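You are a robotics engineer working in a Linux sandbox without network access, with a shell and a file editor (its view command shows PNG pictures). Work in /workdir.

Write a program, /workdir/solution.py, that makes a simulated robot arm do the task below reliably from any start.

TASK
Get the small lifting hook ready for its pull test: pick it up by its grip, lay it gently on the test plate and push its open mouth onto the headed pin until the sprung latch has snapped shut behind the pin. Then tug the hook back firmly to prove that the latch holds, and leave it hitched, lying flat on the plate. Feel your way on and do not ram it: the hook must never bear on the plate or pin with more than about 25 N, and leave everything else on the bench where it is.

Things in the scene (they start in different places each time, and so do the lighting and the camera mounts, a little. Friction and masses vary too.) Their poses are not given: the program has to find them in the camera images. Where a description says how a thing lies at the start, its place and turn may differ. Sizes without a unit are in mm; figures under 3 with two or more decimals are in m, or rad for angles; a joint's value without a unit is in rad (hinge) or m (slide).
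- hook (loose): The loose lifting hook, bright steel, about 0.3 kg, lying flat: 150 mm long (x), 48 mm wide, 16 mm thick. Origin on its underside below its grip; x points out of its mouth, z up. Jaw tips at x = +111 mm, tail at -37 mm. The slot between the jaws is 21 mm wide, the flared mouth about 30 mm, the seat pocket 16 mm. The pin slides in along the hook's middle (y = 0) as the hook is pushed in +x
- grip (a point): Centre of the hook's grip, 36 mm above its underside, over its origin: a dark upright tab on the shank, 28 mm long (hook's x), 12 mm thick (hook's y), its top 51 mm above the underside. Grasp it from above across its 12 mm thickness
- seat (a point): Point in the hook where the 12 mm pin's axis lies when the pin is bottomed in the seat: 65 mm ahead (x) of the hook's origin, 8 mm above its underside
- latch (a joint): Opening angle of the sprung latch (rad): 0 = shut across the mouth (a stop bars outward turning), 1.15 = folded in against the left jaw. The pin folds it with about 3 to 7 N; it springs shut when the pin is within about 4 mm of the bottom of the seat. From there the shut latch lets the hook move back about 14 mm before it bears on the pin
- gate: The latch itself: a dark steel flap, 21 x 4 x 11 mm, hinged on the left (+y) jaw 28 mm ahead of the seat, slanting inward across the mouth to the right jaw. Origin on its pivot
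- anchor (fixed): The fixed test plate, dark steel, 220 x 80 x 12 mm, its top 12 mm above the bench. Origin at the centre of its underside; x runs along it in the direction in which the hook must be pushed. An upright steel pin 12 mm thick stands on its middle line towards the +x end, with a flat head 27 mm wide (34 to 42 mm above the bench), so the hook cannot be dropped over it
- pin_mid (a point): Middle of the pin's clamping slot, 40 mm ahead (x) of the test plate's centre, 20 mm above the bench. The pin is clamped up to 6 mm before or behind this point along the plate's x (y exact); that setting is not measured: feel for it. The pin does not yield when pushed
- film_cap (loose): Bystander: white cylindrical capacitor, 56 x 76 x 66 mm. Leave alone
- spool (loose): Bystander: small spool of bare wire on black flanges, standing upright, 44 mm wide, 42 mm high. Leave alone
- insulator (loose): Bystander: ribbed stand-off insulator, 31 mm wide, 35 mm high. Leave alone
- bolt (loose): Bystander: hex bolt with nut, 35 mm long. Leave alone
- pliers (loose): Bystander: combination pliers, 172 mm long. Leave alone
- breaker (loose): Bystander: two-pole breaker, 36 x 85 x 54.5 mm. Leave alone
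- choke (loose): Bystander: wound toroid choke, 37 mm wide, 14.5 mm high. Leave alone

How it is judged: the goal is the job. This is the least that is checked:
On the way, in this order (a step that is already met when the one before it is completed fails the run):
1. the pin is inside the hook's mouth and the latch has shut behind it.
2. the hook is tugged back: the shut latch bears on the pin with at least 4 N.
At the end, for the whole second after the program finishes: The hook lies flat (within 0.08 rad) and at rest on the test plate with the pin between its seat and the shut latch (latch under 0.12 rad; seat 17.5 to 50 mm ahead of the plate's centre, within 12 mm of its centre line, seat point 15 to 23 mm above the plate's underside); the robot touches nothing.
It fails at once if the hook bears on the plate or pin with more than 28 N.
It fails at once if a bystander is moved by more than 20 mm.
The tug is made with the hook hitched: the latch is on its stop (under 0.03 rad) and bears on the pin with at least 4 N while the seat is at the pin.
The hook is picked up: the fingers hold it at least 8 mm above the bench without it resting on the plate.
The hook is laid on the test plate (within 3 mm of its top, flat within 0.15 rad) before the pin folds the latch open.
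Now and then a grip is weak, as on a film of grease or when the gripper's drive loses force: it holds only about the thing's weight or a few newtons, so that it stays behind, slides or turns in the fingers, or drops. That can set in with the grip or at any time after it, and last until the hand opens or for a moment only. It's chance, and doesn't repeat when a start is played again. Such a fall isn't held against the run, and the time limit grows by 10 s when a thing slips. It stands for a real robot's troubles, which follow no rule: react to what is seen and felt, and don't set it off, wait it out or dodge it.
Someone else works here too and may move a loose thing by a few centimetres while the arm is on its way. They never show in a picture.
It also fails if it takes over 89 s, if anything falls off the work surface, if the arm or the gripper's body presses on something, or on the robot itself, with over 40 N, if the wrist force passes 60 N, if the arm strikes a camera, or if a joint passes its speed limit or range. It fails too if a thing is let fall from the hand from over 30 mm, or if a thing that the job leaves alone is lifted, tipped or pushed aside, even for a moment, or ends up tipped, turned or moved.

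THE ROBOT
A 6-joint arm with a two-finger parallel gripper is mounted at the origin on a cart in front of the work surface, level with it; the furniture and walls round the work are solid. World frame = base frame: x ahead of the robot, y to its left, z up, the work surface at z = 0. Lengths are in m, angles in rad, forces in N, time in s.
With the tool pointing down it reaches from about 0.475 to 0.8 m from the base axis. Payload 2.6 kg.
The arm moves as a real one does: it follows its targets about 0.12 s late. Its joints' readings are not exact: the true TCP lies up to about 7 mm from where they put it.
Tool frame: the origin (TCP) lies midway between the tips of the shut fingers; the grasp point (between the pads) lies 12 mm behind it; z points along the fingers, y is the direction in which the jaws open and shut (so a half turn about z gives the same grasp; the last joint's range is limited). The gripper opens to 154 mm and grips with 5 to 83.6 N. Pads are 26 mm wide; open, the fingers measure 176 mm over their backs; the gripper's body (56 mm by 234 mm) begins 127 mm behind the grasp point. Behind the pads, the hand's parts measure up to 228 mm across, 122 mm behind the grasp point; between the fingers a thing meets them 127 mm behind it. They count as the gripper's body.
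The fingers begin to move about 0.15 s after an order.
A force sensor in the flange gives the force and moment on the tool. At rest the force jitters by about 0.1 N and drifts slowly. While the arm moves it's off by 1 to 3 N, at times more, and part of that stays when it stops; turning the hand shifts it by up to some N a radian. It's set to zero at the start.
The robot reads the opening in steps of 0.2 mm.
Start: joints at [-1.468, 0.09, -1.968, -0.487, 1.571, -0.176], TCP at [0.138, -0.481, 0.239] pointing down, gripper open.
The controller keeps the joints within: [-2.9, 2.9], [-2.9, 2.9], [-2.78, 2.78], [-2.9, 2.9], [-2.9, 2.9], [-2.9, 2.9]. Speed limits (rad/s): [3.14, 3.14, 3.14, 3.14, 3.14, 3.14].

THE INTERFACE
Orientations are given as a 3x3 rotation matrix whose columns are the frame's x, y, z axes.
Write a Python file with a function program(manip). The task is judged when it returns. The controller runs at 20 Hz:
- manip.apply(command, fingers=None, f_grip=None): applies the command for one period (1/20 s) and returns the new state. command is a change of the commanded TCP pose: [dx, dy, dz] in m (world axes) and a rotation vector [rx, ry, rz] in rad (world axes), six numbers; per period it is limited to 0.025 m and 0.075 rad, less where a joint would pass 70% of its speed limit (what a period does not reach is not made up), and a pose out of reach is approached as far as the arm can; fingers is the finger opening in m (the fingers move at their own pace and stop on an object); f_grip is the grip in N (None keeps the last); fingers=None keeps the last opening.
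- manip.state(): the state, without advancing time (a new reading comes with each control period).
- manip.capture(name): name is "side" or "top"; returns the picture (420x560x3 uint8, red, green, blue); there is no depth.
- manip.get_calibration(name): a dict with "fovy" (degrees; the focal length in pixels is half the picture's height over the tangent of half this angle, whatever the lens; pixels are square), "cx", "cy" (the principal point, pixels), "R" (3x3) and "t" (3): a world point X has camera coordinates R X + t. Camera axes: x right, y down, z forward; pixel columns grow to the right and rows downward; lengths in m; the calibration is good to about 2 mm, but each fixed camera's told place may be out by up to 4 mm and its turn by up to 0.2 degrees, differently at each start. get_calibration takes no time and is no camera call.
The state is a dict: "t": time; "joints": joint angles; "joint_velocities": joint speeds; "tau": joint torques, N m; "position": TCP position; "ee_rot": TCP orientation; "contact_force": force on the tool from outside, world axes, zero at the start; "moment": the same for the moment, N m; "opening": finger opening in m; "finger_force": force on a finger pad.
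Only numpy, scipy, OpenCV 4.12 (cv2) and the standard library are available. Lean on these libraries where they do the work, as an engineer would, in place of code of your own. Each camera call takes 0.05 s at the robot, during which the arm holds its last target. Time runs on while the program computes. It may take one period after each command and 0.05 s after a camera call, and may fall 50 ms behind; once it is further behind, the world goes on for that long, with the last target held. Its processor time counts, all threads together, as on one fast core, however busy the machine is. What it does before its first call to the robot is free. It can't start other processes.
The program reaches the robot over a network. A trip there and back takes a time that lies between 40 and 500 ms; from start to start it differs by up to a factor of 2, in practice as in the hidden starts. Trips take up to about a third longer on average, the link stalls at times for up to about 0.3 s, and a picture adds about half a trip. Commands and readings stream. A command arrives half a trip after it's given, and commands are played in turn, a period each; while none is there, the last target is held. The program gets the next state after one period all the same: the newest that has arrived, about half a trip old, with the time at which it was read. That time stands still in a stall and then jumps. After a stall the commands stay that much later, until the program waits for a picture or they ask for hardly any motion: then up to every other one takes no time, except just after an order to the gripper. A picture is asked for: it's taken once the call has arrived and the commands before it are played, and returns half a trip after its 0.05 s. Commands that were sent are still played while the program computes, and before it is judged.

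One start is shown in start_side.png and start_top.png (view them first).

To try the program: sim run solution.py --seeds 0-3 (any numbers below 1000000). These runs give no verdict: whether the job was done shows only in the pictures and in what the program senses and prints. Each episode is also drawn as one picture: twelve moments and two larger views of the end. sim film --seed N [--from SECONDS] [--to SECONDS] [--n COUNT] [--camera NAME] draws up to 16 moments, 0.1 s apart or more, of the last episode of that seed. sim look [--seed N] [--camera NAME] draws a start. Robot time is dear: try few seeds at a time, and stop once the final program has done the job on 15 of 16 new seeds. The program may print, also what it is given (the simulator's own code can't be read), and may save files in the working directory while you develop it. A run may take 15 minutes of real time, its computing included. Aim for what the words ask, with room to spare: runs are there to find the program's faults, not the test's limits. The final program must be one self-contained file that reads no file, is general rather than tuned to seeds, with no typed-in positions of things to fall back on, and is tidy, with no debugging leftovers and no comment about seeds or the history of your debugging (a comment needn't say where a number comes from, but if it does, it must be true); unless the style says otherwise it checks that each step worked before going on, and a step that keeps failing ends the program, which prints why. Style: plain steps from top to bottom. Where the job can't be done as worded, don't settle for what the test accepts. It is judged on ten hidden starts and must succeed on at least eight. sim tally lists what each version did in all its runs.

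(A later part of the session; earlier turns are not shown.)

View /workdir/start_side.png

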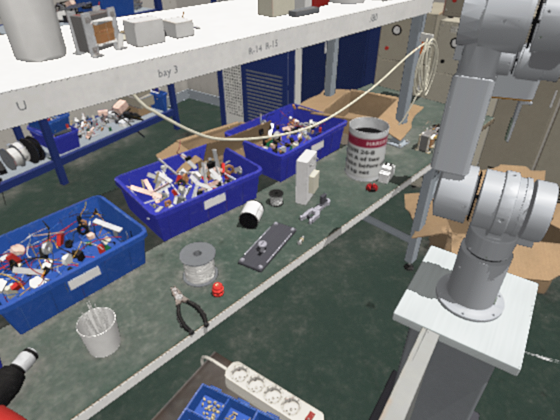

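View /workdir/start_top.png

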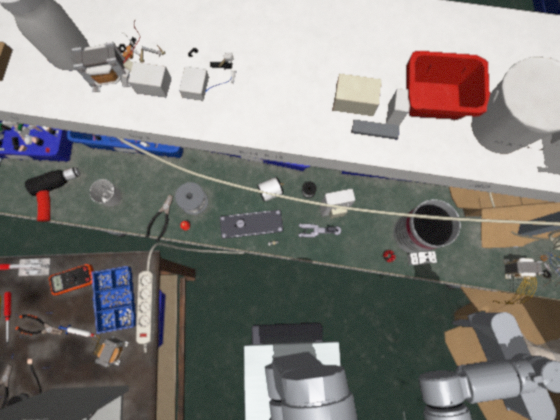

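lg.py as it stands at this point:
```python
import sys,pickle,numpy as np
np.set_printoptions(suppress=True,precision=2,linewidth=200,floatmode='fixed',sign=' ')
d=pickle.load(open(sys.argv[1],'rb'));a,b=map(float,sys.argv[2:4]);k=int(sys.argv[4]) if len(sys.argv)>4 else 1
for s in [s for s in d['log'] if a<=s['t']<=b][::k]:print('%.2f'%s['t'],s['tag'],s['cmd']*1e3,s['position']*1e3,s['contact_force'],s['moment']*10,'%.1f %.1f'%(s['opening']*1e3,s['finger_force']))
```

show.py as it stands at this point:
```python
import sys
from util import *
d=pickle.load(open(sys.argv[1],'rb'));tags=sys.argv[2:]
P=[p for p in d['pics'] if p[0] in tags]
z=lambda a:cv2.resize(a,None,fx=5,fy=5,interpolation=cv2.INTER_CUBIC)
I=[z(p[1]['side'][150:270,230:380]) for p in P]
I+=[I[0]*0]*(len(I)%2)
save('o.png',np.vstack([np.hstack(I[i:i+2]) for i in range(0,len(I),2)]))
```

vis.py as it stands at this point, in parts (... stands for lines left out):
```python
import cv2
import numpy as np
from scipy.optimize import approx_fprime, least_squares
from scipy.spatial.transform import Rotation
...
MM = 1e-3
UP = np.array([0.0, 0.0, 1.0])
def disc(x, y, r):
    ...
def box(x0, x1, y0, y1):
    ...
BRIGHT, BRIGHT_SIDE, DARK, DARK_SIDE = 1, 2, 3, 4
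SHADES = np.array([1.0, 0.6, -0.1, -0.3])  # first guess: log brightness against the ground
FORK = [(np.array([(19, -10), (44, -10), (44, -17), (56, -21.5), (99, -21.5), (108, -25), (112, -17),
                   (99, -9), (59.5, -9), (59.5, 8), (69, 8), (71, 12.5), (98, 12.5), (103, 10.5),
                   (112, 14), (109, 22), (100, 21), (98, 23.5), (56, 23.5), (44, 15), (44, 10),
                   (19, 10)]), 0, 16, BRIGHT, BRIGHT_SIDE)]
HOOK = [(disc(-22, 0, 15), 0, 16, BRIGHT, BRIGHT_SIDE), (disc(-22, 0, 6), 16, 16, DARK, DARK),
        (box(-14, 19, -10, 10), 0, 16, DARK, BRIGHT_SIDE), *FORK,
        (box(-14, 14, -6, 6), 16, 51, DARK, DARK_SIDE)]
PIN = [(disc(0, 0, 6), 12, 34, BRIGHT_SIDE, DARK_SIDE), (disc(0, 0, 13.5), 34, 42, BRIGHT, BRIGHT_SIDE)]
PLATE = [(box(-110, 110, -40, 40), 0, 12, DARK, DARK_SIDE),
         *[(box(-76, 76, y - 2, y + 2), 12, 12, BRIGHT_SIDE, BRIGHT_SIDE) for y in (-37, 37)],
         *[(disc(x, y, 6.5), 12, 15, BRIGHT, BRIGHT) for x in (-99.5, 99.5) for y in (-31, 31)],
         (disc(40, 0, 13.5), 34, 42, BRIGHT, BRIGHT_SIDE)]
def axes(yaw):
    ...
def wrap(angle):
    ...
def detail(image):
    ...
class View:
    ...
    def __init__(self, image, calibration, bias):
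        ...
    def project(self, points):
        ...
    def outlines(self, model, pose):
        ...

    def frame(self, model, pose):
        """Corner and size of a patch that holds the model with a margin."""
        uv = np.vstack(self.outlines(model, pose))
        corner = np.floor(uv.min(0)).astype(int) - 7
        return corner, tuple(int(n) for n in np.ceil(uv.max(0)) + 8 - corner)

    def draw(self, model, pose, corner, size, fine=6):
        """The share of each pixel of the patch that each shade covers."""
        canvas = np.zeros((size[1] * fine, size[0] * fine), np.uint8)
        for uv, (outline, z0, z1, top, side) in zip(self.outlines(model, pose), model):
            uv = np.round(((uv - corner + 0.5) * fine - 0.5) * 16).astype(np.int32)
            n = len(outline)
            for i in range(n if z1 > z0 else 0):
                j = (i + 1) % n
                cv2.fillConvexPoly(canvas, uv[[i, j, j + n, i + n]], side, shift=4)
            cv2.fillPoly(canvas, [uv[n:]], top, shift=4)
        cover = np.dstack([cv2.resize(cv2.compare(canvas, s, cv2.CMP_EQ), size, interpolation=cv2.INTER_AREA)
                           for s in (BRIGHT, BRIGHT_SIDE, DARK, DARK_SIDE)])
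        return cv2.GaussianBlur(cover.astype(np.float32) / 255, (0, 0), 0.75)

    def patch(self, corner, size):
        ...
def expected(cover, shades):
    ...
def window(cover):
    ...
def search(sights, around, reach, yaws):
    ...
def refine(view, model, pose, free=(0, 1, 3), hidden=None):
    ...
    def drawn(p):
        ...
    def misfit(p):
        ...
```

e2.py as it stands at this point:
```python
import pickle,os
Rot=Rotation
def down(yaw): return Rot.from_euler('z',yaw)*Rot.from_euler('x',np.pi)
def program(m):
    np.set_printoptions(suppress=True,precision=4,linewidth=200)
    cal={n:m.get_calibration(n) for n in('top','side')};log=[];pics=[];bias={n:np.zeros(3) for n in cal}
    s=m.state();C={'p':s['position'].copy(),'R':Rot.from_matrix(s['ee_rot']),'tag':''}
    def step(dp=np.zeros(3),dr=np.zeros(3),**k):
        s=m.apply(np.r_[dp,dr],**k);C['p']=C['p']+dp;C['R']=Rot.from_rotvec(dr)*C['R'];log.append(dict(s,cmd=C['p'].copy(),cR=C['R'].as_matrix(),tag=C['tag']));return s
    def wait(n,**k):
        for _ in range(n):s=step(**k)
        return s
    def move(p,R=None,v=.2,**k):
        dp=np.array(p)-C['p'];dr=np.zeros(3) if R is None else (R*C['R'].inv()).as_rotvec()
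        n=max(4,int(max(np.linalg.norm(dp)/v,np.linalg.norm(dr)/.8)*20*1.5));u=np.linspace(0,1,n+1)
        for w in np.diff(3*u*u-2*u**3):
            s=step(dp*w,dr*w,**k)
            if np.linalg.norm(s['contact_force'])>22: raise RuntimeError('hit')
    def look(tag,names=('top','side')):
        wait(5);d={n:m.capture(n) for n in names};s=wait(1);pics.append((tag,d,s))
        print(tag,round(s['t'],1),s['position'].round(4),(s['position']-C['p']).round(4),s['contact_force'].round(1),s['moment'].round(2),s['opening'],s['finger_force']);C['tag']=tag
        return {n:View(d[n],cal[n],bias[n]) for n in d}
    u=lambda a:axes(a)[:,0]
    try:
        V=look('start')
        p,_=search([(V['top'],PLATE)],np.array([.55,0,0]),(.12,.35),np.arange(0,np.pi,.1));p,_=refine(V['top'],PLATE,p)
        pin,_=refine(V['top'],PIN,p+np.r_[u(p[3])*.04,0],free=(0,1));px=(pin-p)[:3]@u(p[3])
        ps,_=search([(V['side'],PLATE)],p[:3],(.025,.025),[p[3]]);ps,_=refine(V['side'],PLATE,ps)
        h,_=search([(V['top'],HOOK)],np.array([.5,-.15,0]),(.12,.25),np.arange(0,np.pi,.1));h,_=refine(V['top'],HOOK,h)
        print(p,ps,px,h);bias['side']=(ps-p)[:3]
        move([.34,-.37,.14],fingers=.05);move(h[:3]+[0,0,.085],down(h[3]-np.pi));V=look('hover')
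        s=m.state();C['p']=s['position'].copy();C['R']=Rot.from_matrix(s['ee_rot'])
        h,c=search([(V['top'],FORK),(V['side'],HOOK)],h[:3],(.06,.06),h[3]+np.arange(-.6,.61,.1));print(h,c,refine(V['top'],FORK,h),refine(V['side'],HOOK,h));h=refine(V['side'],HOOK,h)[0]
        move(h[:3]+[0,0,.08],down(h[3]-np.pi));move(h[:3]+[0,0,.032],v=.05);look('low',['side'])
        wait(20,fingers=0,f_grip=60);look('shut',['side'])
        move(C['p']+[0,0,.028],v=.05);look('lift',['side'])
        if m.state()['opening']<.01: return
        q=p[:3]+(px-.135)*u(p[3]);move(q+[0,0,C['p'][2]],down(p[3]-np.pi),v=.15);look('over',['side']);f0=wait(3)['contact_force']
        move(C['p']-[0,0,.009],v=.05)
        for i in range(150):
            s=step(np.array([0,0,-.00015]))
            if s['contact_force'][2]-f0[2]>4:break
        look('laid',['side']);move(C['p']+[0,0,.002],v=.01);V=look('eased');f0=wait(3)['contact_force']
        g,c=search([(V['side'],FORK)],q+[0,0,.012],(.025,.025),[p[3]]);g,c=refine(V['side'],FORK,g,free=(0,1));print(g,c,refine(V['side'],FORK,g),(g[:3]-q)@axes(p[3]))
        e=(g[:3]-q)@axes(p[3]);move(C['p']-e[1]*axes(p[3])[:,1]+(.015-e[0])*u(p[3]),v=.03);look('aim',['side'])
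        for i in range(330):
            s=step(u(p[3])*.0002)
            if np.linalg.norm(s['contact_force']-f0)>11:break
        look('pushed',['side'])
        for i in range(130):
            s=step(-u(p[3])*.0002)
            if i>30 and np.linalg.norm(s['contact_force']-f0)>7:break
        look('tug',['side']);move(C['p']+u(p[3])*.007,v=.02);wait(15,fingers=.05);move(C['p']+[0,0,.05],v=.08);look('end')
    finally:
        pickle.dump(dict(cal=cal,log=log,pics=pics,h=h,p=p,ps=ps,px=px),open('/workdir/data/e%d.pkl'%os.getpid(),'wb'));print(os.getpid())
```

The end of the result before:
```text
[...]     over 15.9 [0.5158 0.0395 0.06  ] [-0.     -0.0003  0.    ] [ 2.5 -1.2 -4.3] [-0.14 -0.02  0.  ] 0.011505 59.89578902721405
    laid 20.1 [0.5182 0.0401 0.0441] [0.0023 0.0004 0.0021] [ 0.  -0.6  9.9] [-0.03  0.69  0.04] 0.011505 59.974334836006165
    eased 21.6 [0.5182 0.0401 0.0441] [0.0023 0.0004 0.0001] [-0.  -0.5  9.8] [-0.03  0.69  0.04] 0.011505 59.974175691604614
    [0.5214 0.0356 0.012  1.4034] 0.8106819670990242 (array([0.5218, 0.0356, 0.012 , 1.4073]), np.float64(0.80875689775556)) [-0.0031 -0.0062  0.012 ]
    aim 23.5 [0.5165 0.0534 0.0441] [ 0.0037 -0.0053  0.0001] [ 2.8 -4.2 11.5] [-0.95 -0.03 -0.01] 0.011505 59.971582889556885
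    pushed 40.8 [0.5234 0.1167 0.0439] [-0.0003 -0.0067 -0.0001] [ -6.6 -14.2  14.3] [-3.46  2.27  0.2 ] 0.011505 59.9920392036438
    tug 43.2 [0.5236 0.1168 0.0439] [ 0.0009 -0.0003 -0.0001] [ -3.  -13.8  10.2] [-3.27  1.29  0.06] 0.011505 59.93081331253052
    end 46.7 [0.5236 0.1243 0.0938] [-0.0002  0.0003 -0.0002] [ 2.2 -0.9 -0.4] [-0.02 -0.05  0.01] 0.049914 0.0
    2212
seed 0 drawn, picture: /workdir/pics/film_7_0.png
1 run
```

```bash
cd /workdir; python3 lg.py data/e2212.pkl 17.5 23.6 2; python3 lg.py data/e2212.pkl 23.6 44.5 5; python3 show.py data/e2212.pkl lift over eased aim pushed end
```

View /workdir/o.png

```text
17.51 over [ 515.88   39.78   47.40] [ 515.88   40.05   48.75] [ 2.32 -1.62 -4.19] [-1.40 -0.22 -0.06] 11.5 59.9
17.58 over [ 515.88   39.78   47.10] [ 515.86   40.02   48.51] [ 2.15 -1.39 -4.23] [-1.48 -0.13 -0.01] 11.5 59.9
17.71 over [ 515.88   39.78   46.80] [ 515.84   40.05   48.13] [ 1.75 -1.33 -4.27] [-1.30 -0.09  0.02] 11.5 59.9
17.81 over [ 515.88   39.78   46.50] [ 515.84   40.03   47.82] [ 2.02 -0.97 -4.18] [-1.28 -0.07 -0.05] 11.5 59.9
17.87 over [ 515.88   39.78   46.20] [ 515.83   40.05   47.65] [ 2.15 -0.98 -4.05] [-1.23 -0.18 -0.05] 11.5 59.9
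17.98 over [ 515.88   39.78   45.90] [ 515.83   40.05   47.30] [ 2.01 -0.85 -3.99] [-1.26 -0.21 -0.00] 11.5 59.9
18.10 over [ 515.88   39.78   45.60] [ 515.82   40.03   46.94] [ 2.39 -1.09 -3.84] [-1.25 -0.27  0.06] 11.5 59.9
18.19 over [ 515.88   39.78   45.30] [ 515.82   40.04   46.67] [ 2.21 -1.18 -3.89] [-1.28 -0.31  0.07] 11.5 59.9
18.29 over [ 515.88   39.78   45.00] [ 515.82   40.04   46.37] [ 2.56 -1.01 -3.89] [-1.20 -0.23  0.09] 11.5 59.9
18.40 over [ 515.88   39.78   44.70] [ 515.82   40.04   46.04] [ 2.55 -1.17 -3.88] [-1.28 -0.30  0.02] 11.5 59.9
18.51 over [ 515.88   39.78   44.40] [ 515.82   40.04   45.72] [ 2.30 -1.05 -3.61] [-1.35 -0.31 -0.03] 11.5 59.9
18.59 over [ 515.88   39.78   44.10] [ 515.82   40.04   45.47] [ 2.28 -1.04 -3.39] [-1.20 -0.35 -0.03] 11.5 59.9
18.69 over [ 515.88   39.78   43.80] [ 515.82   40.04   45.17] [ 2.18 -1.02 -3.83] [-1.31 -0.28 -0.00] 11.5 59.9
18.77 over [ 515.88   39.78   43.50] [ 515.82   40.04   44.92] [ 2.18 -1.03 -3.79] [-1.26 -0.24  0.02] 11.5 59.9
18.91 over [ 515.88   39.78   43.20] [ 515.85   40.32   44.51] [ 2.84 -1.16 -3.84] [-1.24 -0.47 -0.03] 11.5 59.9
19.01 over [ 515.88   39.78   42.90] [ 515.94   40.29   44.29] [ 2.31 -1.44 -3.66] [-1.09 -0.14  0.03] 11.5 59.9
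19.08 over [ 515.88   39.78   42.60] [ 516.06   40.32   44.17] [ 2.29 -1.31 -3.04] [-0.92 -0.06  0.07] 11.5 59.9
19.15 over [ 515.88   39.78   42.30] [ 516.24   40.32   44.13] [ 2.29 -1.32 -1.77] [-0.68  0.46  0.21] 11.5 59.9
19.28 over [ 515.88   39.78   42.00] [ 516.66   40.29   44.11] [ 1.11 -0.84  0.88] [-0.48  2.46  0.30] 11.5 59.9
19.40 over [ 515.88   39.78   42.00] [ 517.06   40.26   44.10] [ 0.66 -1.24  3.36] [-0.47  3.70  0.35] 11.5 59.9
19.51 over [ 515.88   39.78   42.00] [ 517.42   40.22   44.09] [ 0.49 -0.97  6.86] [-0.38  5.26  0.33] 11.5 59.9
20.07 over [ 515.88   39.78   42.00] [ 518.20   40.14   44.08] [ 0.01 -0.56  9.93] [-0.27  6.87  0.41] 11.5 60.0
20.18 laid [ 515.88   39.78   42.52] [ 518.20   40.15   44.08] [ 0.06 -0.55  9.82] [-0.32  6.90  0.39] 11.5 60.0
20.29 laid [ 515.88   39.78   43.48] [ 518.20   40.14   44.07] [ 0.06 -0.66  9.84] [-0.31  6.88  0.42] 11.5 60.0
20.39 laid [ 515.88   39.78   44.00] [ 518.20   40.15   44.08] [ 0.03 -0.69 10.05] [-0.30  6.86  0.32] 11.5 60.0
20.49 laid [ 515.88   39.78   44.00] [ 518.21   40.14   44.08] [-0.15 -0.61  9.75] [-0.29  6.97  0.51] 11.5 60.0
20.59 laid [ 515.88   39.78   44.00] [ 518.21   40.15   44.08] [ 0.31 -0.68  9.90] [-0.31  6.93  0.39] 11.5 60.0
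21.64 laid [ 515.88   39.78   44.00] [ 518.21   40.14   44.08] [-0.03 -0.50  9.80] [-0.31  6.93  0.44] 11.5 60.0
21.75 eased [ 515.88   39.78   44.00] [ 518.21   40.14   44.08] [-0.05 -0.22  9.77] [-0.27  6.92  0.42] 11.5 60.0
21.85 eased [ 515.86   39.93   44.00] [ 518.21   40.14   44.08] [ 0.14 -0.57  9.95] [-0.27  6.83  0.40] 11.5 60.0
21.94 eased [ 515.68   41.04   44.00] [ 518.20   40.14   44.08] [-0.01 -0.48  9.88] [-0.34  6.93  0.36] 11.5 60.0
22.04 eased [ 515.35   43.02   44.00] [ 518.21   40.14   44.08] [ 0.01 -0.55  9.86] [-0.38  6.94  0.43] 11.5 60.0
22.12 eased [ 514.94   45.59   44.00] [ 518.20   40.14   44.08] [ 0.14 -0.63  9.93] [-0.26  6.83  0.36] 11.5 60.0
22.15 eased [ 514.47   48.49   44.00] [ 518.21   40.14   44.08] [-0.21 -0.39  9.82] [-0.41  6.92  0.41] 11.5 60.0
22.35 eased [ 513.99   51.46   44.00] [ 518.27   40.13   44.08] [ 1.24 -0.27  8.38] [-0.48  3.50  0.67] 11.5 60.0
22.44 eased [ 513.54   54.23   44.00] [ 518.28   40.11   44.08] [ 1.61 -0.49  8.10] [-0.61  2.90  0.61] 11.5 60.0
22.55 eased [ 513.16   56.53   44.00] [ 518.28   40.11   44.08] [ 1.55 -0.76  7.71] [-0.65  2.63  0.66] 11.5 60.0
22.62 eased [ 512.91   58.11   44.00] [ 518.28   40.10   44.08] [ 1.85 -1.89  7.58] [-2.33  1.88  0.69] 11.5 60.0
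22.71 eased [ 512.81   58.69   44.00] [ 518.17   40.94   44.08] [ 2.90 -3.63  6.65] [-7.09  0.39  0.05] 11.5 59.9
22.84 eased [ 512.81   58.69   44.00] [ 517.65   44.55   44.08] [ 3.04 -3.43  8.64] [-7.73 -0.42 -0.01] 11.5 60.0
22.93 eased [ 512.81   58.69   44.00] [ 517.32   47.04   44.07] [ 2.16 -3.27  9.68] [-8.32 -0.32 -0.09] 11.5 60.0
23.49 eased [ 512.81   58.69   44.00] [ 516.50   53.42   44.07] [ 2.75 -4.17 11.52] [-9.53 -0.26 -0.12] 11.5 60.0
23.61 aim [ 512.88   59.09   44.00] [ 516.51   53.42   44.07] [ 2.51 -4.30 11.43] [-9.58 -0.30 -0.01] 11.5 60.0
23.87 aim [ 513.04   60.07   44.00] [ 516.50   53.41   44.07] [ 2.37 -4.22 11.44] [-9.55 -0.41  0.07] 11.5 60.0
24.06 aim [ 513.21   61.06   44.00] [ 516.50   53.41   44.07] [ 2.61 -4.47 11.25] [-9.65 -0.33  0.28] 11.5 60.0
24.38 aim [ 513.38   62.05   44.00] [ 516.33   55.04   44.07] [ 2.74 -4.62 11.68] [-9.69 -0.35 -0.13] 11.5 60.0
24.62 aim [ 513.54   63.03   44.00] [ 516.28   55.49   44.07] [ 2.98 -4.72 11.96] [-9.74 -0.33 -0.14] 11.5 60.0
24.88 aim [ 513.71   64.02   44.00] [ 516.17   56.47   44.07] [ 2.31 -4.44 11.71] [-9.74 -0.14 -0.20] 11.5 60.0
25.12 aim [ 513.88   65.00   44.00] [ 516.06   57.48   44.07] [ 2.57 -4.77 11.50] [-9.74 -0.17 -0.13] 11.5 60.0
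25.38 aim [ 514.04   65.99   44.00] [ 515.95   58.48   44.07] [ 2.58 -4.67 11.64] [-9.79 -0.17 -0.14] 11.5 60.0
25.61 aim [ 514.21   66.98   44.00] [ 515.84   59.42   44.07] [ 2.88 -4.79 11.63] [-9.83 -0.16 -0.11] 11.5 60.0
25.87 aim [ 514.38   67.96   44.00] [ 515.72   60.45   44.07] [ 2.55 -4.65 11.93] [-9.82 -0.23 -0.07] 11.5 60.0
26.12 aim [ 514.54   68.95   44.00] [ 515.60   61.46   44.07] [ 2.72 -4.85 12.10] [-9.82 -0.24 -0.12] 11.5 60.0
26.38 aim [ 514.71   69.94   44.00] [ 515.49   62.48   44.07] [ 2.41 -5.06 11.74] [-9.84  0.49 -0.10] 11.5 60.0
26.62 aim [ 514.88   70.92   44.00] [ 515.60   63.57   44.07] [ 1.85 -4.59 10.34] [-9.27  1.01 -0.06] 11.5 60.0
26.85 aim [ 515.04   71.91   44.00] [ 515.62   64.57   44.08] [ 1.68 -4.50  9.63] [-8.81  0.81 -0.08] 11.5 60.0
26.92 aim [ 515.21   72.89   44.00] [ 515.62   64.85   44.08] [ 2.17 -4.42  9.31] [-8.74  0.81 -0.17] 11.5 60.0
27.34 aim [ 515.38   73.88   44.00] [ 515.64   66.67   44.08] [ 2.59 -3.68  8.07] [-7.90  0.56 -0.05] 11.5 60.0
27.62 aim [ 515.54   74.87   44.00] [ 515.65   67.85   44.08] [ 2.24 -3.37  7.53] [-7.37  0.62 -0.06] 11.5 59.9
27.86 aim [ 515.71   75.85   44.00] [ 515.66   68.89   44.08] [ 2.09 -3.63  6.65] [-6.93  0.54 -0.08] 11.5 59.9
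28.11 aim [ 515.88   76.84   44.00] [ 515.67   69.95   44.08] [ 2.12 -3.39  5.82] [-6.44  0.41 -0.09] 11.5 59.9
28.34 aim [ 516.04   77.82   44.00] [ 515.68   70.95   44.09] [ 2.20 -2.96  5.38] [-6.19  0.27 -0.04] 11.5 59.9
28.42 aim [ 516.21   78.81   44.00] [ 515.68   71.27   44.09] [ 1.96 -3.02  5.36] [-6.02  0.27 -0.01] 11.5 59.9
28.87 aim [ 516.38   79.80   44.00] [ 515.88   75.92   44.08] [ 1.94 -2.44  3.80] [-5.04 -0.65 -0.18] 11.5 59.9
29.11 aim [ 516.54   80.78   44.00] [ 515.90   78.01   44.08] [ 2.27 -2.84  2.87] [-4.82 -0.81 -0.19] 11.5 59.9
29.37 aim [ 516.71   81.77   44.00] [ 516.22   79.26   44.07] [ 1.17 -2.72  4.63] [-4.53  2.27  0.04] 11.5 59.9
29.62 aim [ 516.88   82.75   44.00] [ 516.59   80.31   44.07] [ 1.59 -2.51  3.33] [-5.39 -0.19 -0.06] 11.5 59.9
29.88 aim [ 517.04   83.74   44.00] [ 516.69   81.32   44.07] [ 2.08 -2.26  3.48] [-5.43 -0.45 -0.04] 11.5 59.9
30.12 aim [ 517.21   84.73   44.00] [ 516.83   82.31   44.07] [ 1.95 -2.62  4.13] [-5.64 -0.24 -0.04] 11.5 59.9
30.32 aim [ 517.38   85.71   44.00] [ 516.95   83.06   44.07] [ 2.12 -2.85  4.13] [-5.74 -0.24 -0.15] 11.5 59.9
30.62 aim [ 517.54   86.70   44.00] [ 517.15   84.27   44.06] [ 2.02 -3.23  4.08] [-5.66 -0.26 -0.17] 11.5 59.9
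30.82 aim [ 517.71   87.68   44.00] [ 517.27   84.92   44.06] [ 1.85 -3.38  4.78] [-6.76  0.34 -0.10] 11.5 59.9
31.11 aim [ 517.88   88.67   44.00] [ 517.34   85.00   44.04] [-0.08 -6.03  6.98] [-13.27   5.44   0.16] 11.5 59.9
31.38 aim [ 518.04   89.66   44.00] [ 517.57   85.42   44.04] [ 0.22 -7.29  6.42] [-16.40   4.81   0.82] 11.5 59.9
31.62 aim [ 518.21   90.64   44.00] [ 517.73   86.22   44.04] [-0.40 -7.51  7.18] [-17.43   5.75   1.16] 11.5 59.9
31.82 aim [ 518.38   91.63   44.00] [ 517.82   86.90   44.03] [-0.33 -7.73  7.68] [-17.98   6.72   1.48] 11.5 59.9
32.12 aim [ 518.54   92.61   44.00] [ 517.96   88.07   44.02] [-1.16 -7.80  8.44] [-18.39   8.37   1.95] 11.5 60.0
32.38 aim [ 518.71   93.60   44.00] [ 518.08   89.09   44.02] [-1.85 -7.88  8.86] [-18.43   9.75   2.26] 11.5 60.0
32.60 aim [ 518.87   94.59   44.00] [ 518.18   90.06   44.02] [-2.16 -8.14  9.22] [-18.20  10.55   2.44] 11.5 60.0
32.86 aim [ 519.04   95.57   44.00] [ 518.31   91.21   44.02] [-2.74 -7.59  9.55] [-17.64  11.57   2.69] 11.5 60.0
33.11 aim [ 519.21   96.56   44.00] [ 518.45   92.34   44.02] [-2.70 -7.11 10.10] [-16.71  11.91   2.79] 11.5 60.0
33.38 aim [ 519.37   97.54   44.00] [ 518.60   93.56   44.02] [-2.42 -6.72 10.09] [-15.86  11.99   2.84] 11.5 60.0
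33.62 aim [ 519.54   98.53   44.00] [ 518.75   94.69   44.02] [-2.60 -6.09  9.65] [-15.22  12.21   2.78] 11.5 60.0
33.87 aim [ 519.71   99.52   44.00] [ 518.90   95.78   44.01] [-2.55 -6.35  9.98] [-14.52  12.02   2.79] 11.5 60.0
34.11 aim [ 519.87  100.50   44.00] [ 519.06   96.86   44.01] [-2.60 -5.95  9.87] [-13.97  11.83   2.63] 11.5 60.0
34.32 aim [ 520.04  101.49   44.00] [ 519.20   97.78   44.01] [-2.22 -6.05  9.09] [-13.32  11.54   2.59] 11.5 60.0
34.62 aim [ 520.21  102.47   44.00] [ 519.41   99.12   44.01] [-2.28 -5.62  9.62] [-12.56  11.05   2.58] 11.5 60.0
34.88 aim [ 520.37  103.46   44.00] [ 519.58  100.19   44.01] [-2.03 -4.95  9.76] [-12.18  10.75   2.41] 11.5 60.0
35.10 aim [ 520.54  104.45   44.00] [ 519.74  101.15   44.01] [-1.47 -5.28  9.16] [-11.68  10.32   2.23] 11.5 60.0
35.34 aim [ 520.71  105.43   44.00] [ 519.91  102.17   44.01] [-1.74 -5.16  9.23] [-11.35  10.05   2.16] 11.5 60.0
35.59 aim [ 520.87  106.42   44.00] [ 520.08  103.21   44.01] [-1.74 -5.45  8.74] [-11.11   9.72   1.97] 11.5 60.0
35.86 aim [ 521.04  107.40   44.00] [ 520.27  104.32   44.00] [-2.02 -4.93  8.62] [-10.61   9.43   1.82] 11.5 60.0
36.11 aim [ 521.21  108.39   44.00] [ 520.44  105.35   44.00] [-1.50 -4.78  8.82] [-10.34   8.94   1.89] 11.5 60.0
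36.37 aim [ 521.37  109.38   44.00] [ 520.62  106.41   44.00] [-1.27 -4.72  8.31] [-10.12   8.55   1.67] 11.5 59.9
36.57 aim [ 521.54  110.36   44.00] [ 520.76  107.23   43.99] [-1.23 -4.29  8.35] [-9.83  8.33  1.65] 11.5 59.9
36.87 aim [ 521.71  111.35   44.00] [ 520.96  108.59   43.99] [-1.16 -4.18  8.11] [-8.73  7.72  1.47] 11.5 59.9
37.12 aim [ 521.87  112.33   44.00] [ 521.12  109.86   44.00] [-0.68 -3.44  7.74] [-7.12  7.45  1.52] 11.5 59.9
37.35 aim [ 522.04  113.32   44.00] [ 521.23  111.18   44.00] [-0.76 -2.85  7.97] [-5.14  7.29  1.65] 11.5 59.9
37.60 aim [ 522.21  114.31   44.00] [ 521.45  113.15   44.01] [ 0.23 -1.82  6.51] [-3.36  4.69  0.30] 11.5 59.9
37.87 aim [ 522.37  115.29   44.00] [ 521.78  113.55   44.00] [ 1.03 -3.12  5.49] [-6.28  1.66  0.03] 11.5 59.9
38.11 aim [ 522.54  116.28   44.00] [ 522.03  114.35   44.00] [ 1.70 -3.17  4.84] [-6.59  0.06 -0.13] 11.5 59.9
38.36 aim [ 522.71  117.26   44.00] [ 522.20  115.33   43.99] [ 2.32 -3.30  4.55] [-6.47 -0.45 -0.09] 11.5 59.9
38.61 aim [ 522.87  118.25   44.00] [ 522.36  116.33   43.99] [ 2.04 -2.98  4.16] [-6.44 -0.30 -0.13] 11.5 59.9
38.88 aim [ 523.04  119.24   44.00] [ 522.45  116.67   43.98] [ 0.57 -3.88  6.01] [-8.65  4.07  0.01] 11.5 59.9
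39.10 aim [ 523.21  120.22   44.00] [ 522.51  116.68   43.96] [-0.90 -5.08  7.89] [-12.13   7.75   0.17] 11.5 59.9
39.37 aim [ 523.37  121.21   44.00] [ 522.64  116.69   43.96] [-2.40 -6.99  9.46] [-16.43  11.61   0.34] 11.5 59.9
39.62 aim [ 523.54  122.19   44.00] [ 522.78  116.69   43.94] [-3.05 -8.63 11.17] [-20.50  14.47   0.80] 11.5 59.9
39.83 aim [ 523.71  123.18   44.00] [ 522.90  116.68   43.93] [ -4.31 -10.14  12.02] [-23.80  17.01   1.14] 11.5 60.0
40.10 aim [ 523.74  123.38   44.00] [ 523.07  116.68   43.91] [ -5.59 -11.83  13.05] [-28.26  19.61   1.45] 11.5 60.0
40.99 pushed [ 523.64  122.79   44.00] [ 523.39  116.67   43.89] [ -6.58 -14.31  14.41] [-34.57  22.58   1.93] 11.5 60.0
41.24 pushed [ 523.47  121.80   44.00] [ 523.41  116.69   43.90] [ -6.10 -14.05  14.11] [-34.36  21.41   1.98] 11.5 60.0
41.48 pushed [ 523.31  120.81   44.00] [ 523.42  116.70   43.90] [ -5.75 -13.95  13.69] [-34.14  20.57   2.07] 11.5 60.0
41.73 pushed [ 523.14  119.83   44.00] [ 523.43  116.71   43.90] [ -5.91 -14.18  13.29] [-34.00  19.97   2.00] 11.5 60.0
41.98 pushed [ 522.97  118.84   44.00] [ 523.43  116.72   43.89] [ -5.43 -14.08  13.21] [-33.97  19.73   1.65] 11.5 60.0
42.24 pushed [ 522.81  117.86   44.00] [ 523.46  116.74   43.90] [ -4.84 -13.94  12.51] [-33.59  18.45   1.24] 11.5 60.0
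42.43 pushed [ 522.67  117.07   44.00] [ 523.48  116.75   43.90] [ -4.53 -14.05  12.17] [-33.33  17.29   0.90] 11.5 59.9
43.24 pushed [ 522.67  117.07   44.00] [ 523.56  116.78   43.91] [ -3.01 -13.77  10.22] [-32.65  12.88   0.65] 11.5 59.9
43.49 tug [ 523.26  120.52   44.00] [ 523.56  116.78   43.90] [ -2.76 -13.67  10.17] [-32.54  12.53   0.57] 11.5 59.9
43.73 tug [ 523.84  123.97   44.00] [ 523.58  116.79   43.91] [ -2.74 -13.50  10.21] [-32.44  12.31   0.69] 11.5 59.9
43.88 tug [ 523.84  123.97   44.00] [ 523.58  116.80   43.90] [ -2.32 -13.98   9.92] [-32.41  11.87   1.05] 11.5 59.9
44.23 tug [ 523.84  123.97   44.00] [ 523.55  121.71   43.59] [ 4.54  2.76  0.26] [ 5.31 -1.76 -0.14] 15.6 0.0
44.48 tug [ 523.84  123.97   44.00] [ 522.37  123.85   42.81] [ 2.45 -0.74 -0.58] [-0.27 -0.49  0.02] 49.4 0.0
```

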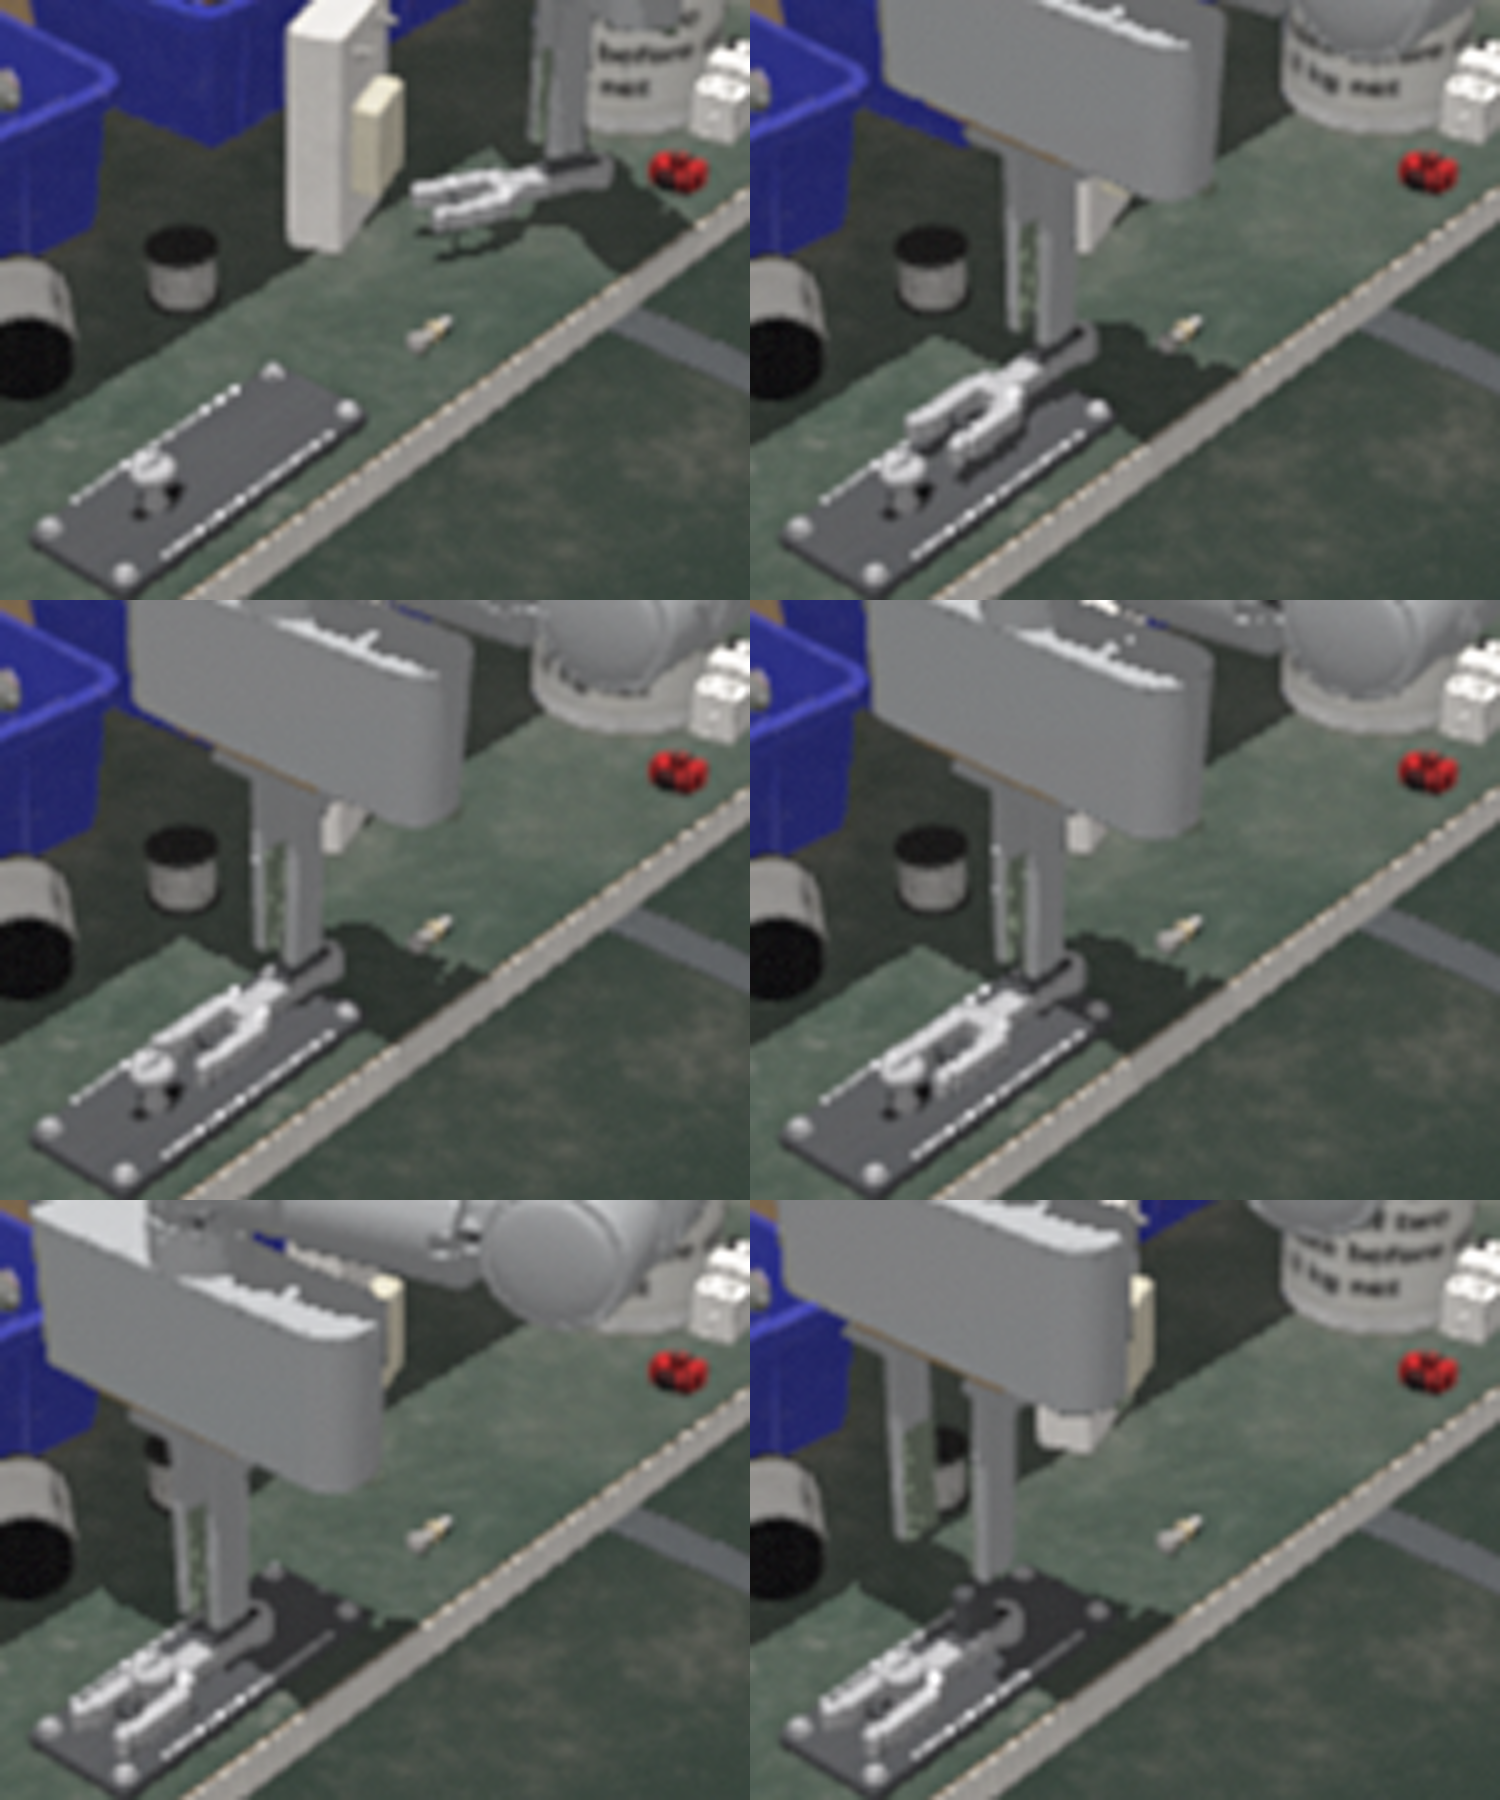

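```bash
cd /workdir; cat > fitm.py <<'E'
from vis import *
import pickle,glob
np.set_printoptions(precision=2,suppress=True,linewidth=200)
cal=pickle.load(open('data/p3_950.pkl','rb'))['cal']
D=[]
for s in range(40):
    V={n:View(cv2.imread(f'looks/{n}_{s}.png'),cal[n],np.zeros(3)) for n in cal};r={}
    for k,M,c in(('p',PLATE,[.55,.12,0]),('h',HOOK,[.47,-.19,0])):
        p,_=search([(V['top'],M)],np.array(c),(.09,.14),np.arange(.4,2,.1));r[k,'top']=refine(V['top'],M,p)
        q,_=search([(V['side'],M)],p[:3],(.12,.12),p[3]+np.arange(-.15,.16,.05));r[k,'side']=refine(V['side'],M,q)
    print(s,[round(x[1],2) for x in r.values()]);D.append((V,r))
pickle.dump(D,open('D.pk','wb'))
# average of the side views, in the plate's frame
ims=[]
for k in'ph':
  acc=[]
  for s,(V,r) in enumerate(D):
    p,c=r[k,'side']
    if c<.78 or abs(p[3]-1.48)>.15: continue
    g=np.arange(-.13,.13,.0003);U,W=np.meshgrid(g,g[200:-200]);X=np.dstack([U+(.04 if k=='h' else 0),-W,0*U+(.016 if k=='h' else .012)])@axes(p[3]).T+p[:3]
    a=cv2.remap(cv2.imread(f'looks/side_{s}.png').astype(np.float32),V['side'].project(X).astype(np.float32),None,cv2.INTER_CUBIC);acc.append(a/a.mean())
  a=np.mean(acc,0);ims.append(a/a.max()*255)
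cv2.imwrite('o.png',cv2.resize(np.vstack(ims),None,fx=1.4,fy=1.4))
E
python3 fitm.py
```

View /workdir/o.png

```text
0 [np.float64(0.85), np.float64(0.83), np.float64(0.96), np.float64(0.88)]
1 [np.float64(0.74), np.float64(0.74), np.float64(0.94), np.float64(0.87)]
2 [np.float64(0.84), np.float64(0.79), np.float64(0.91), np.float64(0.79)]
3 [np.float64(0.86), np.float64(0.86), np.float64(0.96), np.float64(0.91)]
4 [np.float64(0.86), np.float64(0.8), np.float64(0.96), np.float64(0.87)]
5 [np.float64(0.84), np.float64(0.84), np.float64(0.96), np.float64(0.9)]
6 [np.float64(0.91), np.float64(0.84), np.float64(0.96), np.float64(0.84)]
7 [np.float64(0.84), np.float64(0.86), np.float64(0.96), np.float64(0.91)]
8 [np.float64(0.87), np.float64(0.87), np.float64(0.97), np.float64(0.88)]
9 [np.float64(0.87), np.float64(0.86), np.float64(0.95), np.float64(0.87)]
10 [np.float64(0.85), np.float64(0.84), np.float64(0.96), np.float64(0.84)]
11 [np.float64(0.88), np.float64(0.81), np.float64(0.95), np.float64(0.87)]
12 [np.float64(0.91), np.float64(0.89), np.float64(0.97), np.float64(0.91)]
13 [np.float64(0.88), np.float64(0.84), np.float64(0.97), np.float64(0.9)]
14 [np.float64(0.87), np.float64(0.84), np.float64(0.94), np.float64(0.87)]
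15 [np.float64(0.84), np.float64(0.83), np.float64(0.97), np.float64(0.88)]
16 [np.float64(0.86), np.float64(0.85), np.float64(0.96), np.float64(0.86)]
17 [np.float64(0.82), np.float64(0.73), np.float64(0.9), np.float64(0.7)]
18 [np.float64(0.85), np.float64(0.86), np.float64(0.96), np.float64(0.88)]
19 [np.float64(0.89), np.float64(0.85), np.float64(0.96), np.float64(0.87)]
20 [np.float64(0.87), np.float64(0.74), np.float64(0.89), np.float64(0.76)]
21 [np.float64(0.83), np.float64(0.83), np.float64(0.92), np.float64(0.88)]
22 [np.float64(0.9), np.float64(0.88), np.float64(0.97), np.float64(0.89)]
23 [np.float64(0.83), np.float64(0.8), np.float64(0.94), np.float64(0.79)]
24 [np.float64(0.88), np.float64(0.84), np.float64(0.96), np.float64(0.86)]
25 [np.float64(0.85), np.float64(0.76), np.float64(0.95), np.float64(0.83)]
26 [np.float64(0.88), np.float64(0.87), np.float64(0.96), np.float64(0.89)]
27 [np.float64(0.83), np.float64(0.83), np.float64(0.93), np.float64(0.84)]
28 [np.float64(0.83), np.float64(0.86), np.float64(0.95), np.float64(0.9)]
29 [np.float64(0.88), np.float64(0.84), np.float64(0.97), np.float64(0.89)]
30 [np.float64(0.86), np.float64(0.77), np.float64(0.95), np.float64(0.83)]
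31 [np.float64(0.83), np.float64(0.78), np.float64(0.94), np.float64(0.86)]
32 [np.float64(0.88), np.float64(0.83), np.float64(0.97), np.float64(0.83)]
33 [np.float64(0.73), np.float64(0.78), np.float64(0.89), np.float64(0.81)]
34 [np.float64(0.84), np.float64(0.84), np.float64(0.96), np.float64(0.89)]
35 [np.float64(0.82), np.float64(0.81), np.float64(0.96), np.float64(0.87)]
36 [np.float64(0.89), np.float64(0.86), np.float64(0.95), np.float64(0.87)]
37 [np.float64(0.87), np.float64(0.82), np.float64(0.96), np.float64(0.87)]
38 [np.float64(0.82), np.float64(0.86), np.float64(0.96), np.float64(0.89)]
39 [np.float64(0.92), np.float64(0.89), np.float64(0.97), np.float64(0.9)]
[ WARN:0@55.074] global loadsave.cpp:1063 imwrite_ Unsupported depth image for selected encoder is fallbacked to CV_8U.
```

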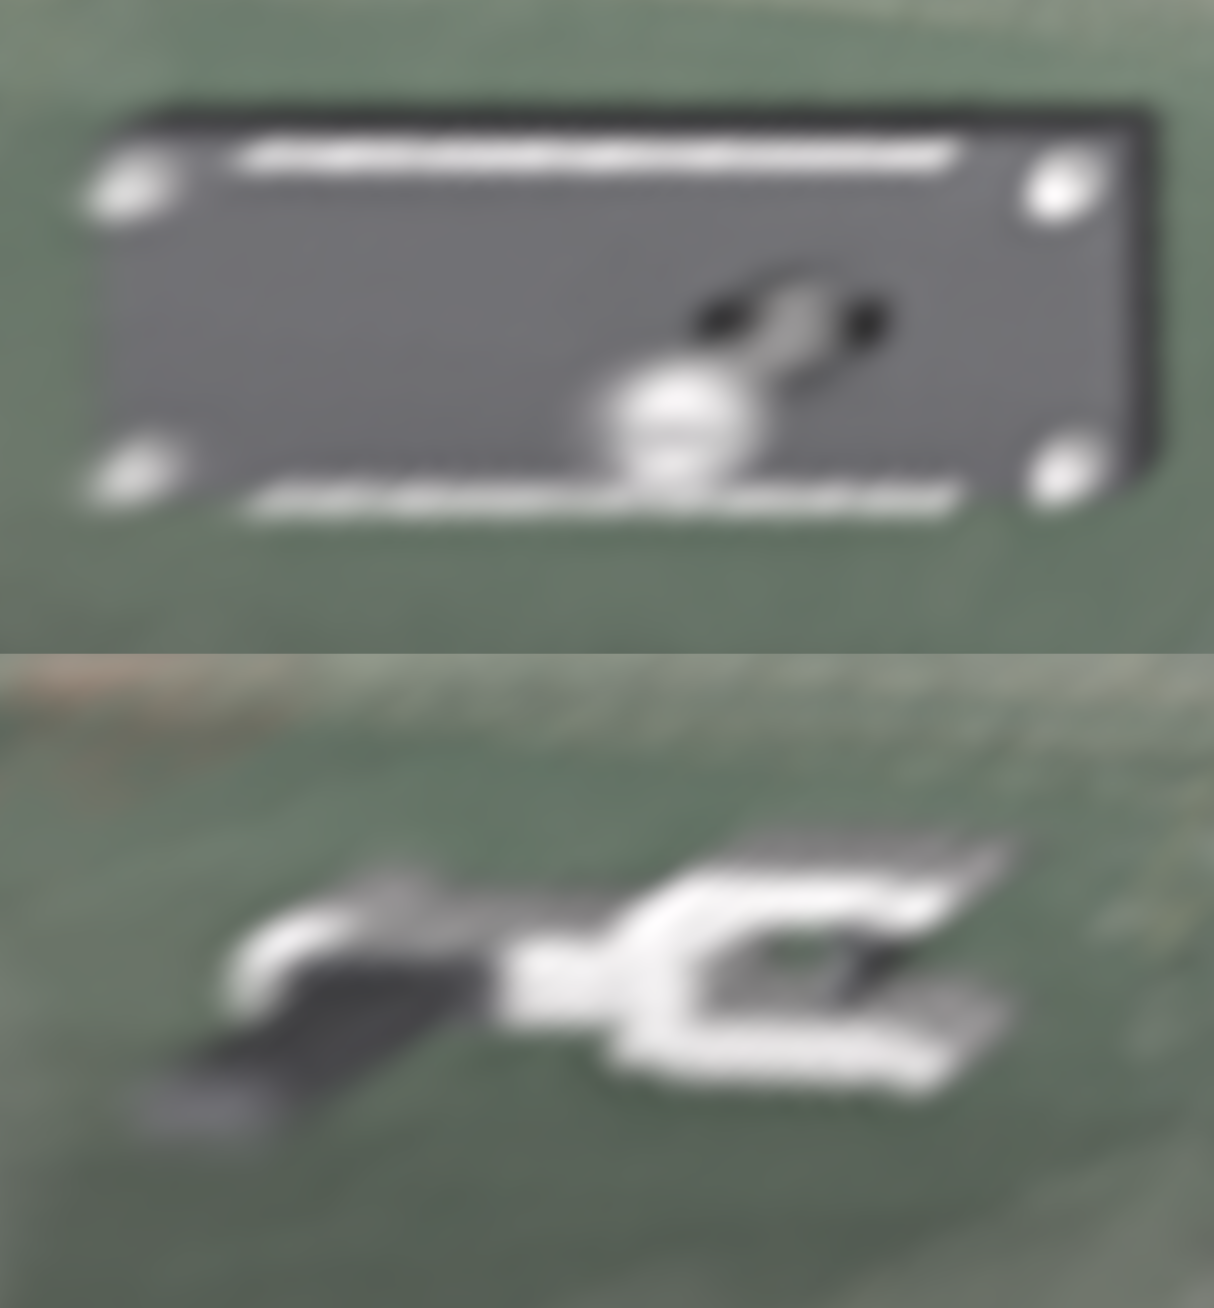

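```bash
cd /workdir; sed -i 's/def draw(self, model, pose, corner, size, fine=6)/def draw(self, model, pose, corner, size, fine=6)/; s/(0, 0), 0.75)/(0, 0), BLUR[0])/; s/^MM = 1e-3/MM = 1e-3\nBLUR=[0.75]/' vis.py; cat > fitm2.py <<'E'
from vis import *
import vis,pickle,sys
np.set_printoptions(precision=2,suppress=True,linewidth=200)
D=pickle.load(open('D.pk','rb'))
def plate(q,px):
    bx,by,br,bh,sy,sw,sl,sh,slot,sw2,col=q[2:]
    return [(box(-110,110,-40,40),0,12,DARK,DARK_SIDE),*[(box(-sl,sl,y-sw,y+sw),12+sh,12+sh,BRIGHT,BRIGHT) for y in(-sy,sy)],
      *[(disc(x,y,br),12,12+bh,BRIGHT,BRIGHT_SIDE) for x in(-bx,bx) for y in(-by,by)],(box(40-slot,40+slot,-sw2,sw2),12,12,DARK_SIDE,DARK_SIDE),
      (disc(px,0,col),12,12,BRIGHT_SIDE,BRIGHT_SIDE),(disc(px,0,6),12,34,BRIGHT_SIDE,BRIGHT_SIDE),(disc(px,0,13.5),34,42,BRIGHT,BRIGHT_SIDE)]
F0=FORK[0][0]
def hook(q,px):
    F=q[2:2+F0.size].reshape(-1,2);rx,ro,ri=q[-3:]
    return [(disc(rx,0,ro),0,16,1,2),(disc(rx,0,ri),16,16,4,4),(box(-14,19,-10,10),0,16,3,2),(np.array([(84,-9),(88,-9),(95,11),(91,12.)]),3,14,3,4),(F,0,16,1,2),(box(-14,14,-6,6),16,51,3,4)]
k=sys.argv[1]
M,q0={'p':(plate,np.array([7.5,7.5,99.5,31,6.5,4,37,2,76,.5,20,5,9])),'h':(hook,np.r_[7.5,7.5,F0.ravel(),-22,15,6])}[k]
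q=q0.copy();items=[[V[n],n,r[k,n][0].copy(),np.r_[SHADES,0,0,0,40.]] for V,r in D[:30] for n in V if r[k,n][1]>.8]
un=np.diag([MM,MM,MM,.015])[[0,1,3]]
for it in range(7):
    H=np.eye(len(q))*.01;g=-.01*(q-q0);cs={'top':[],'side':[]};back=[]
    for I in items:
        v,n,pose,l=I;c,sz=v.frame(M(q0,40),pose);mask=window(v.draw(M(q0,40),pose,c,sz));seen=v.patch(c,sz)[mask]
        def f(x):
            qq=x[8:];vis.BLUR[0]=qq[int(n=='side')]/10
            return expected(v.draw(M(qq,x[7]),pose+x[4:7]@un,c,sz),x[:4])[mask]-seen
        x=np.r_[l,q];r=f(x);cs[n].append(np.corrcoef(r+seen,seen)[0,1]);st=np.r_[[.01]*4,[.6]*(len(x)-4)]
        J=np.stack([(f(x+e)-f(x-e))/(2*e.sum()) for e in np.diag(st)],1);w=(1+(r/.04)**2)**-.25;J=J*w[:,None];r=r*w
        A,B=J[:,:8],J[:,8:];Ai=np.linalg.inv(A.T@A+np.diag([.01]*4+[1e-4]*4))
        H+=B.T@B-B.T@A@Ai@A.T@B;g-=B.T@r-B.T@A@Ai@A.T@r;back.append((Ai@A.T@r,Ai@A.T@B))
    dq=np.linalg.solve(H,g)*(it>0);q=q+dq
    for I,(a,b) in zip(items,back):I[3]=I[3]-a-b@dq
    print(it,{n:np.mean(c).round(3) for n,c in cs.items()})
print(q)
for n in cs:print(n,np.mean([I[3] for I in items if I[1]==n],0),np.std([I[3] for I in items if I[1]==n],0))
E
export OMP_NUM_THREADS=1; python3 fitm2.py p > a.txt & python3 fitm2.py h > b.txt; wait; cat a.txt b.txt
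```

```text
0 {'top': np.float64(0.842), 'side': np.float64(0.785)}
1 {'top': np.float64(0.874), 'side': np.float64(0.871)}
2 {'top': np.float64(0.891), 'side': np.float64(0.901)}
3 {'top': np.float64(0.895), 'side': np.float64(0.904)}
4 {'top': np.float64(0.895), 'side': np.float64(0.904)}
5 {'top': np.float64(0.896), 'side': np.float64(0.905)}
6 {'top': np.float64(0.896), 'side': np.float64(0.905)}
[ 8.71  5.79 99.21 30.79  6.48  2.63 37.19  2.11 75.11  0.66 19.61  5.46  7.75]
top [ 0.74 -0.01  0.07 -0.59 -0.28 -0.07 -0.08 39.65] [0.08 0.54 0.06 0.22 0.21 0.69 0.11 3.65]
side [ 0.74  0.3  -0.   -0.62 -0.29  0.02  0.02 40.8 ] [0.1  0.22 0.06 0.25 0.11 0.34 0.08 3.92]
0 {'top': np.float64(0.91), 'side': np.float64(0.74)}
1 {'top': np.float64(0.944), 'side': np.float64(0.878)}
2 {'top': np.float64(0.959), 'side': np.float64(0.9)}
3 {'top': np.float64(0.961), 'side': np.float64(0.903)}
4 {'top': np.float64(0.961), 'side': np.float64(0.904)}
5 {'top': np.float64(0.961), 'side': np.float64(0.905)}
6 {'top': np.float64(0.961), 'side': np.float64(0.904)}
[  8.68   6.39  20.78  -8.63  44.29  -8.66  43.22 -15.23  58.67 -19.58 100.89 -19.97 110.04 -22.5  113.32 -16.13  98.72  -8.56  58.85  -8.25  58.81   8.02  68.24   7.47  68.97  12.71  97.88  14.03
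 102.49  10.98 113.    14.31 110.63  22.46  99.98  20.92  98.9   23.3   58.93  23.57  43.61  14.26  43.33   8.91  20.12   8.84 -22.26  14.04   5.87]
top [ 0.89 -0.05  0.1  -0.41 -0.11 -0.52 -0.66 40.  ] [0.09 0.68 0.07 0.21 0.22 0.17 0.14 0.  ]
side [ 0.88  0.22  0.05 -0.53 -0.   -0.78 -0.55 40.  ] [0.1  0.29 0.13 0.28 0.41 0.43 0.37 0.  ]
```

```bash
cd /workdir; python3 - <<'E'
s=open('e2.py').read()
i=s.index("        V=look('start')");j=s.index("    finally")
s=s[:i]+'''        h=p=ps=px=0
        move([.34,-.37,.14],fingers=.03);move([.52,-.175,.075],down(-np.pi/2));wait(14)
        s=m.state();C['p']=s['position'].copy();C['R']=Rot.from_matrix(s['ee_rot']);move([.525,-.165,.045],down(-np.pi/2),v=.05)
        for name,zend in(('box',.02),('can',.045)):
            f0=wait(14)['contact_force']
            while C['p'][2]>zend:
                s=step(np.array([0,0,-.0002]))
                if np.linalg.norm(s['contact_force']-f0)>2.5: print(name,'touch',s['position'],s['contact_force']-f0);C['tag']='t';move(s['position']+[0,0,.002],v=.05);break
            look(name);move(C['p']*[1,1,0]+[0,0,.08],v=.08)
            if name=='box':move([.5,-.33,.08],down(-np.pi));move([.5,-.33,.07])
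'''+s[j:]
open('exp3.py','w').write(open('vis.py').read()+s)
E
sim run exp3.py --seeds 3
```

```text
seed 3: ran (21.56 s)
  peaks (forces smoothed over 0.04 s; joint_speed as a share of its limit): {'wrist_N': 12.98, 'joint_speed': 0.21}
  printed:
    box touch [ 0.5259 -0.1653  0.0267] [-0.7066  0.3256  2.6457]
    box 12.8 [ 0.5265 -0.1655  0.0265] [ 0.0006 -0.0002 -0.0021] [ 1.9 -1.   6.4] [-0.16 -0.67 -0.03] 0.029913 0.0
    can touch [ 0.5005 -0.3301  0.069 ] [-0.6351  0.9289  2.9016]
    can 19.8 [ 0.5008 -0.3304  0.0686] [ 0.0003 -0.0003 -0.0024] [-5.3  2.9 10.2] [ 0.17  0.64 -0.18] 0.029913 5.421366292311518
    2323
seed 3 drawn, picture: /workdir/pics/film_8_3.png
1 run
```

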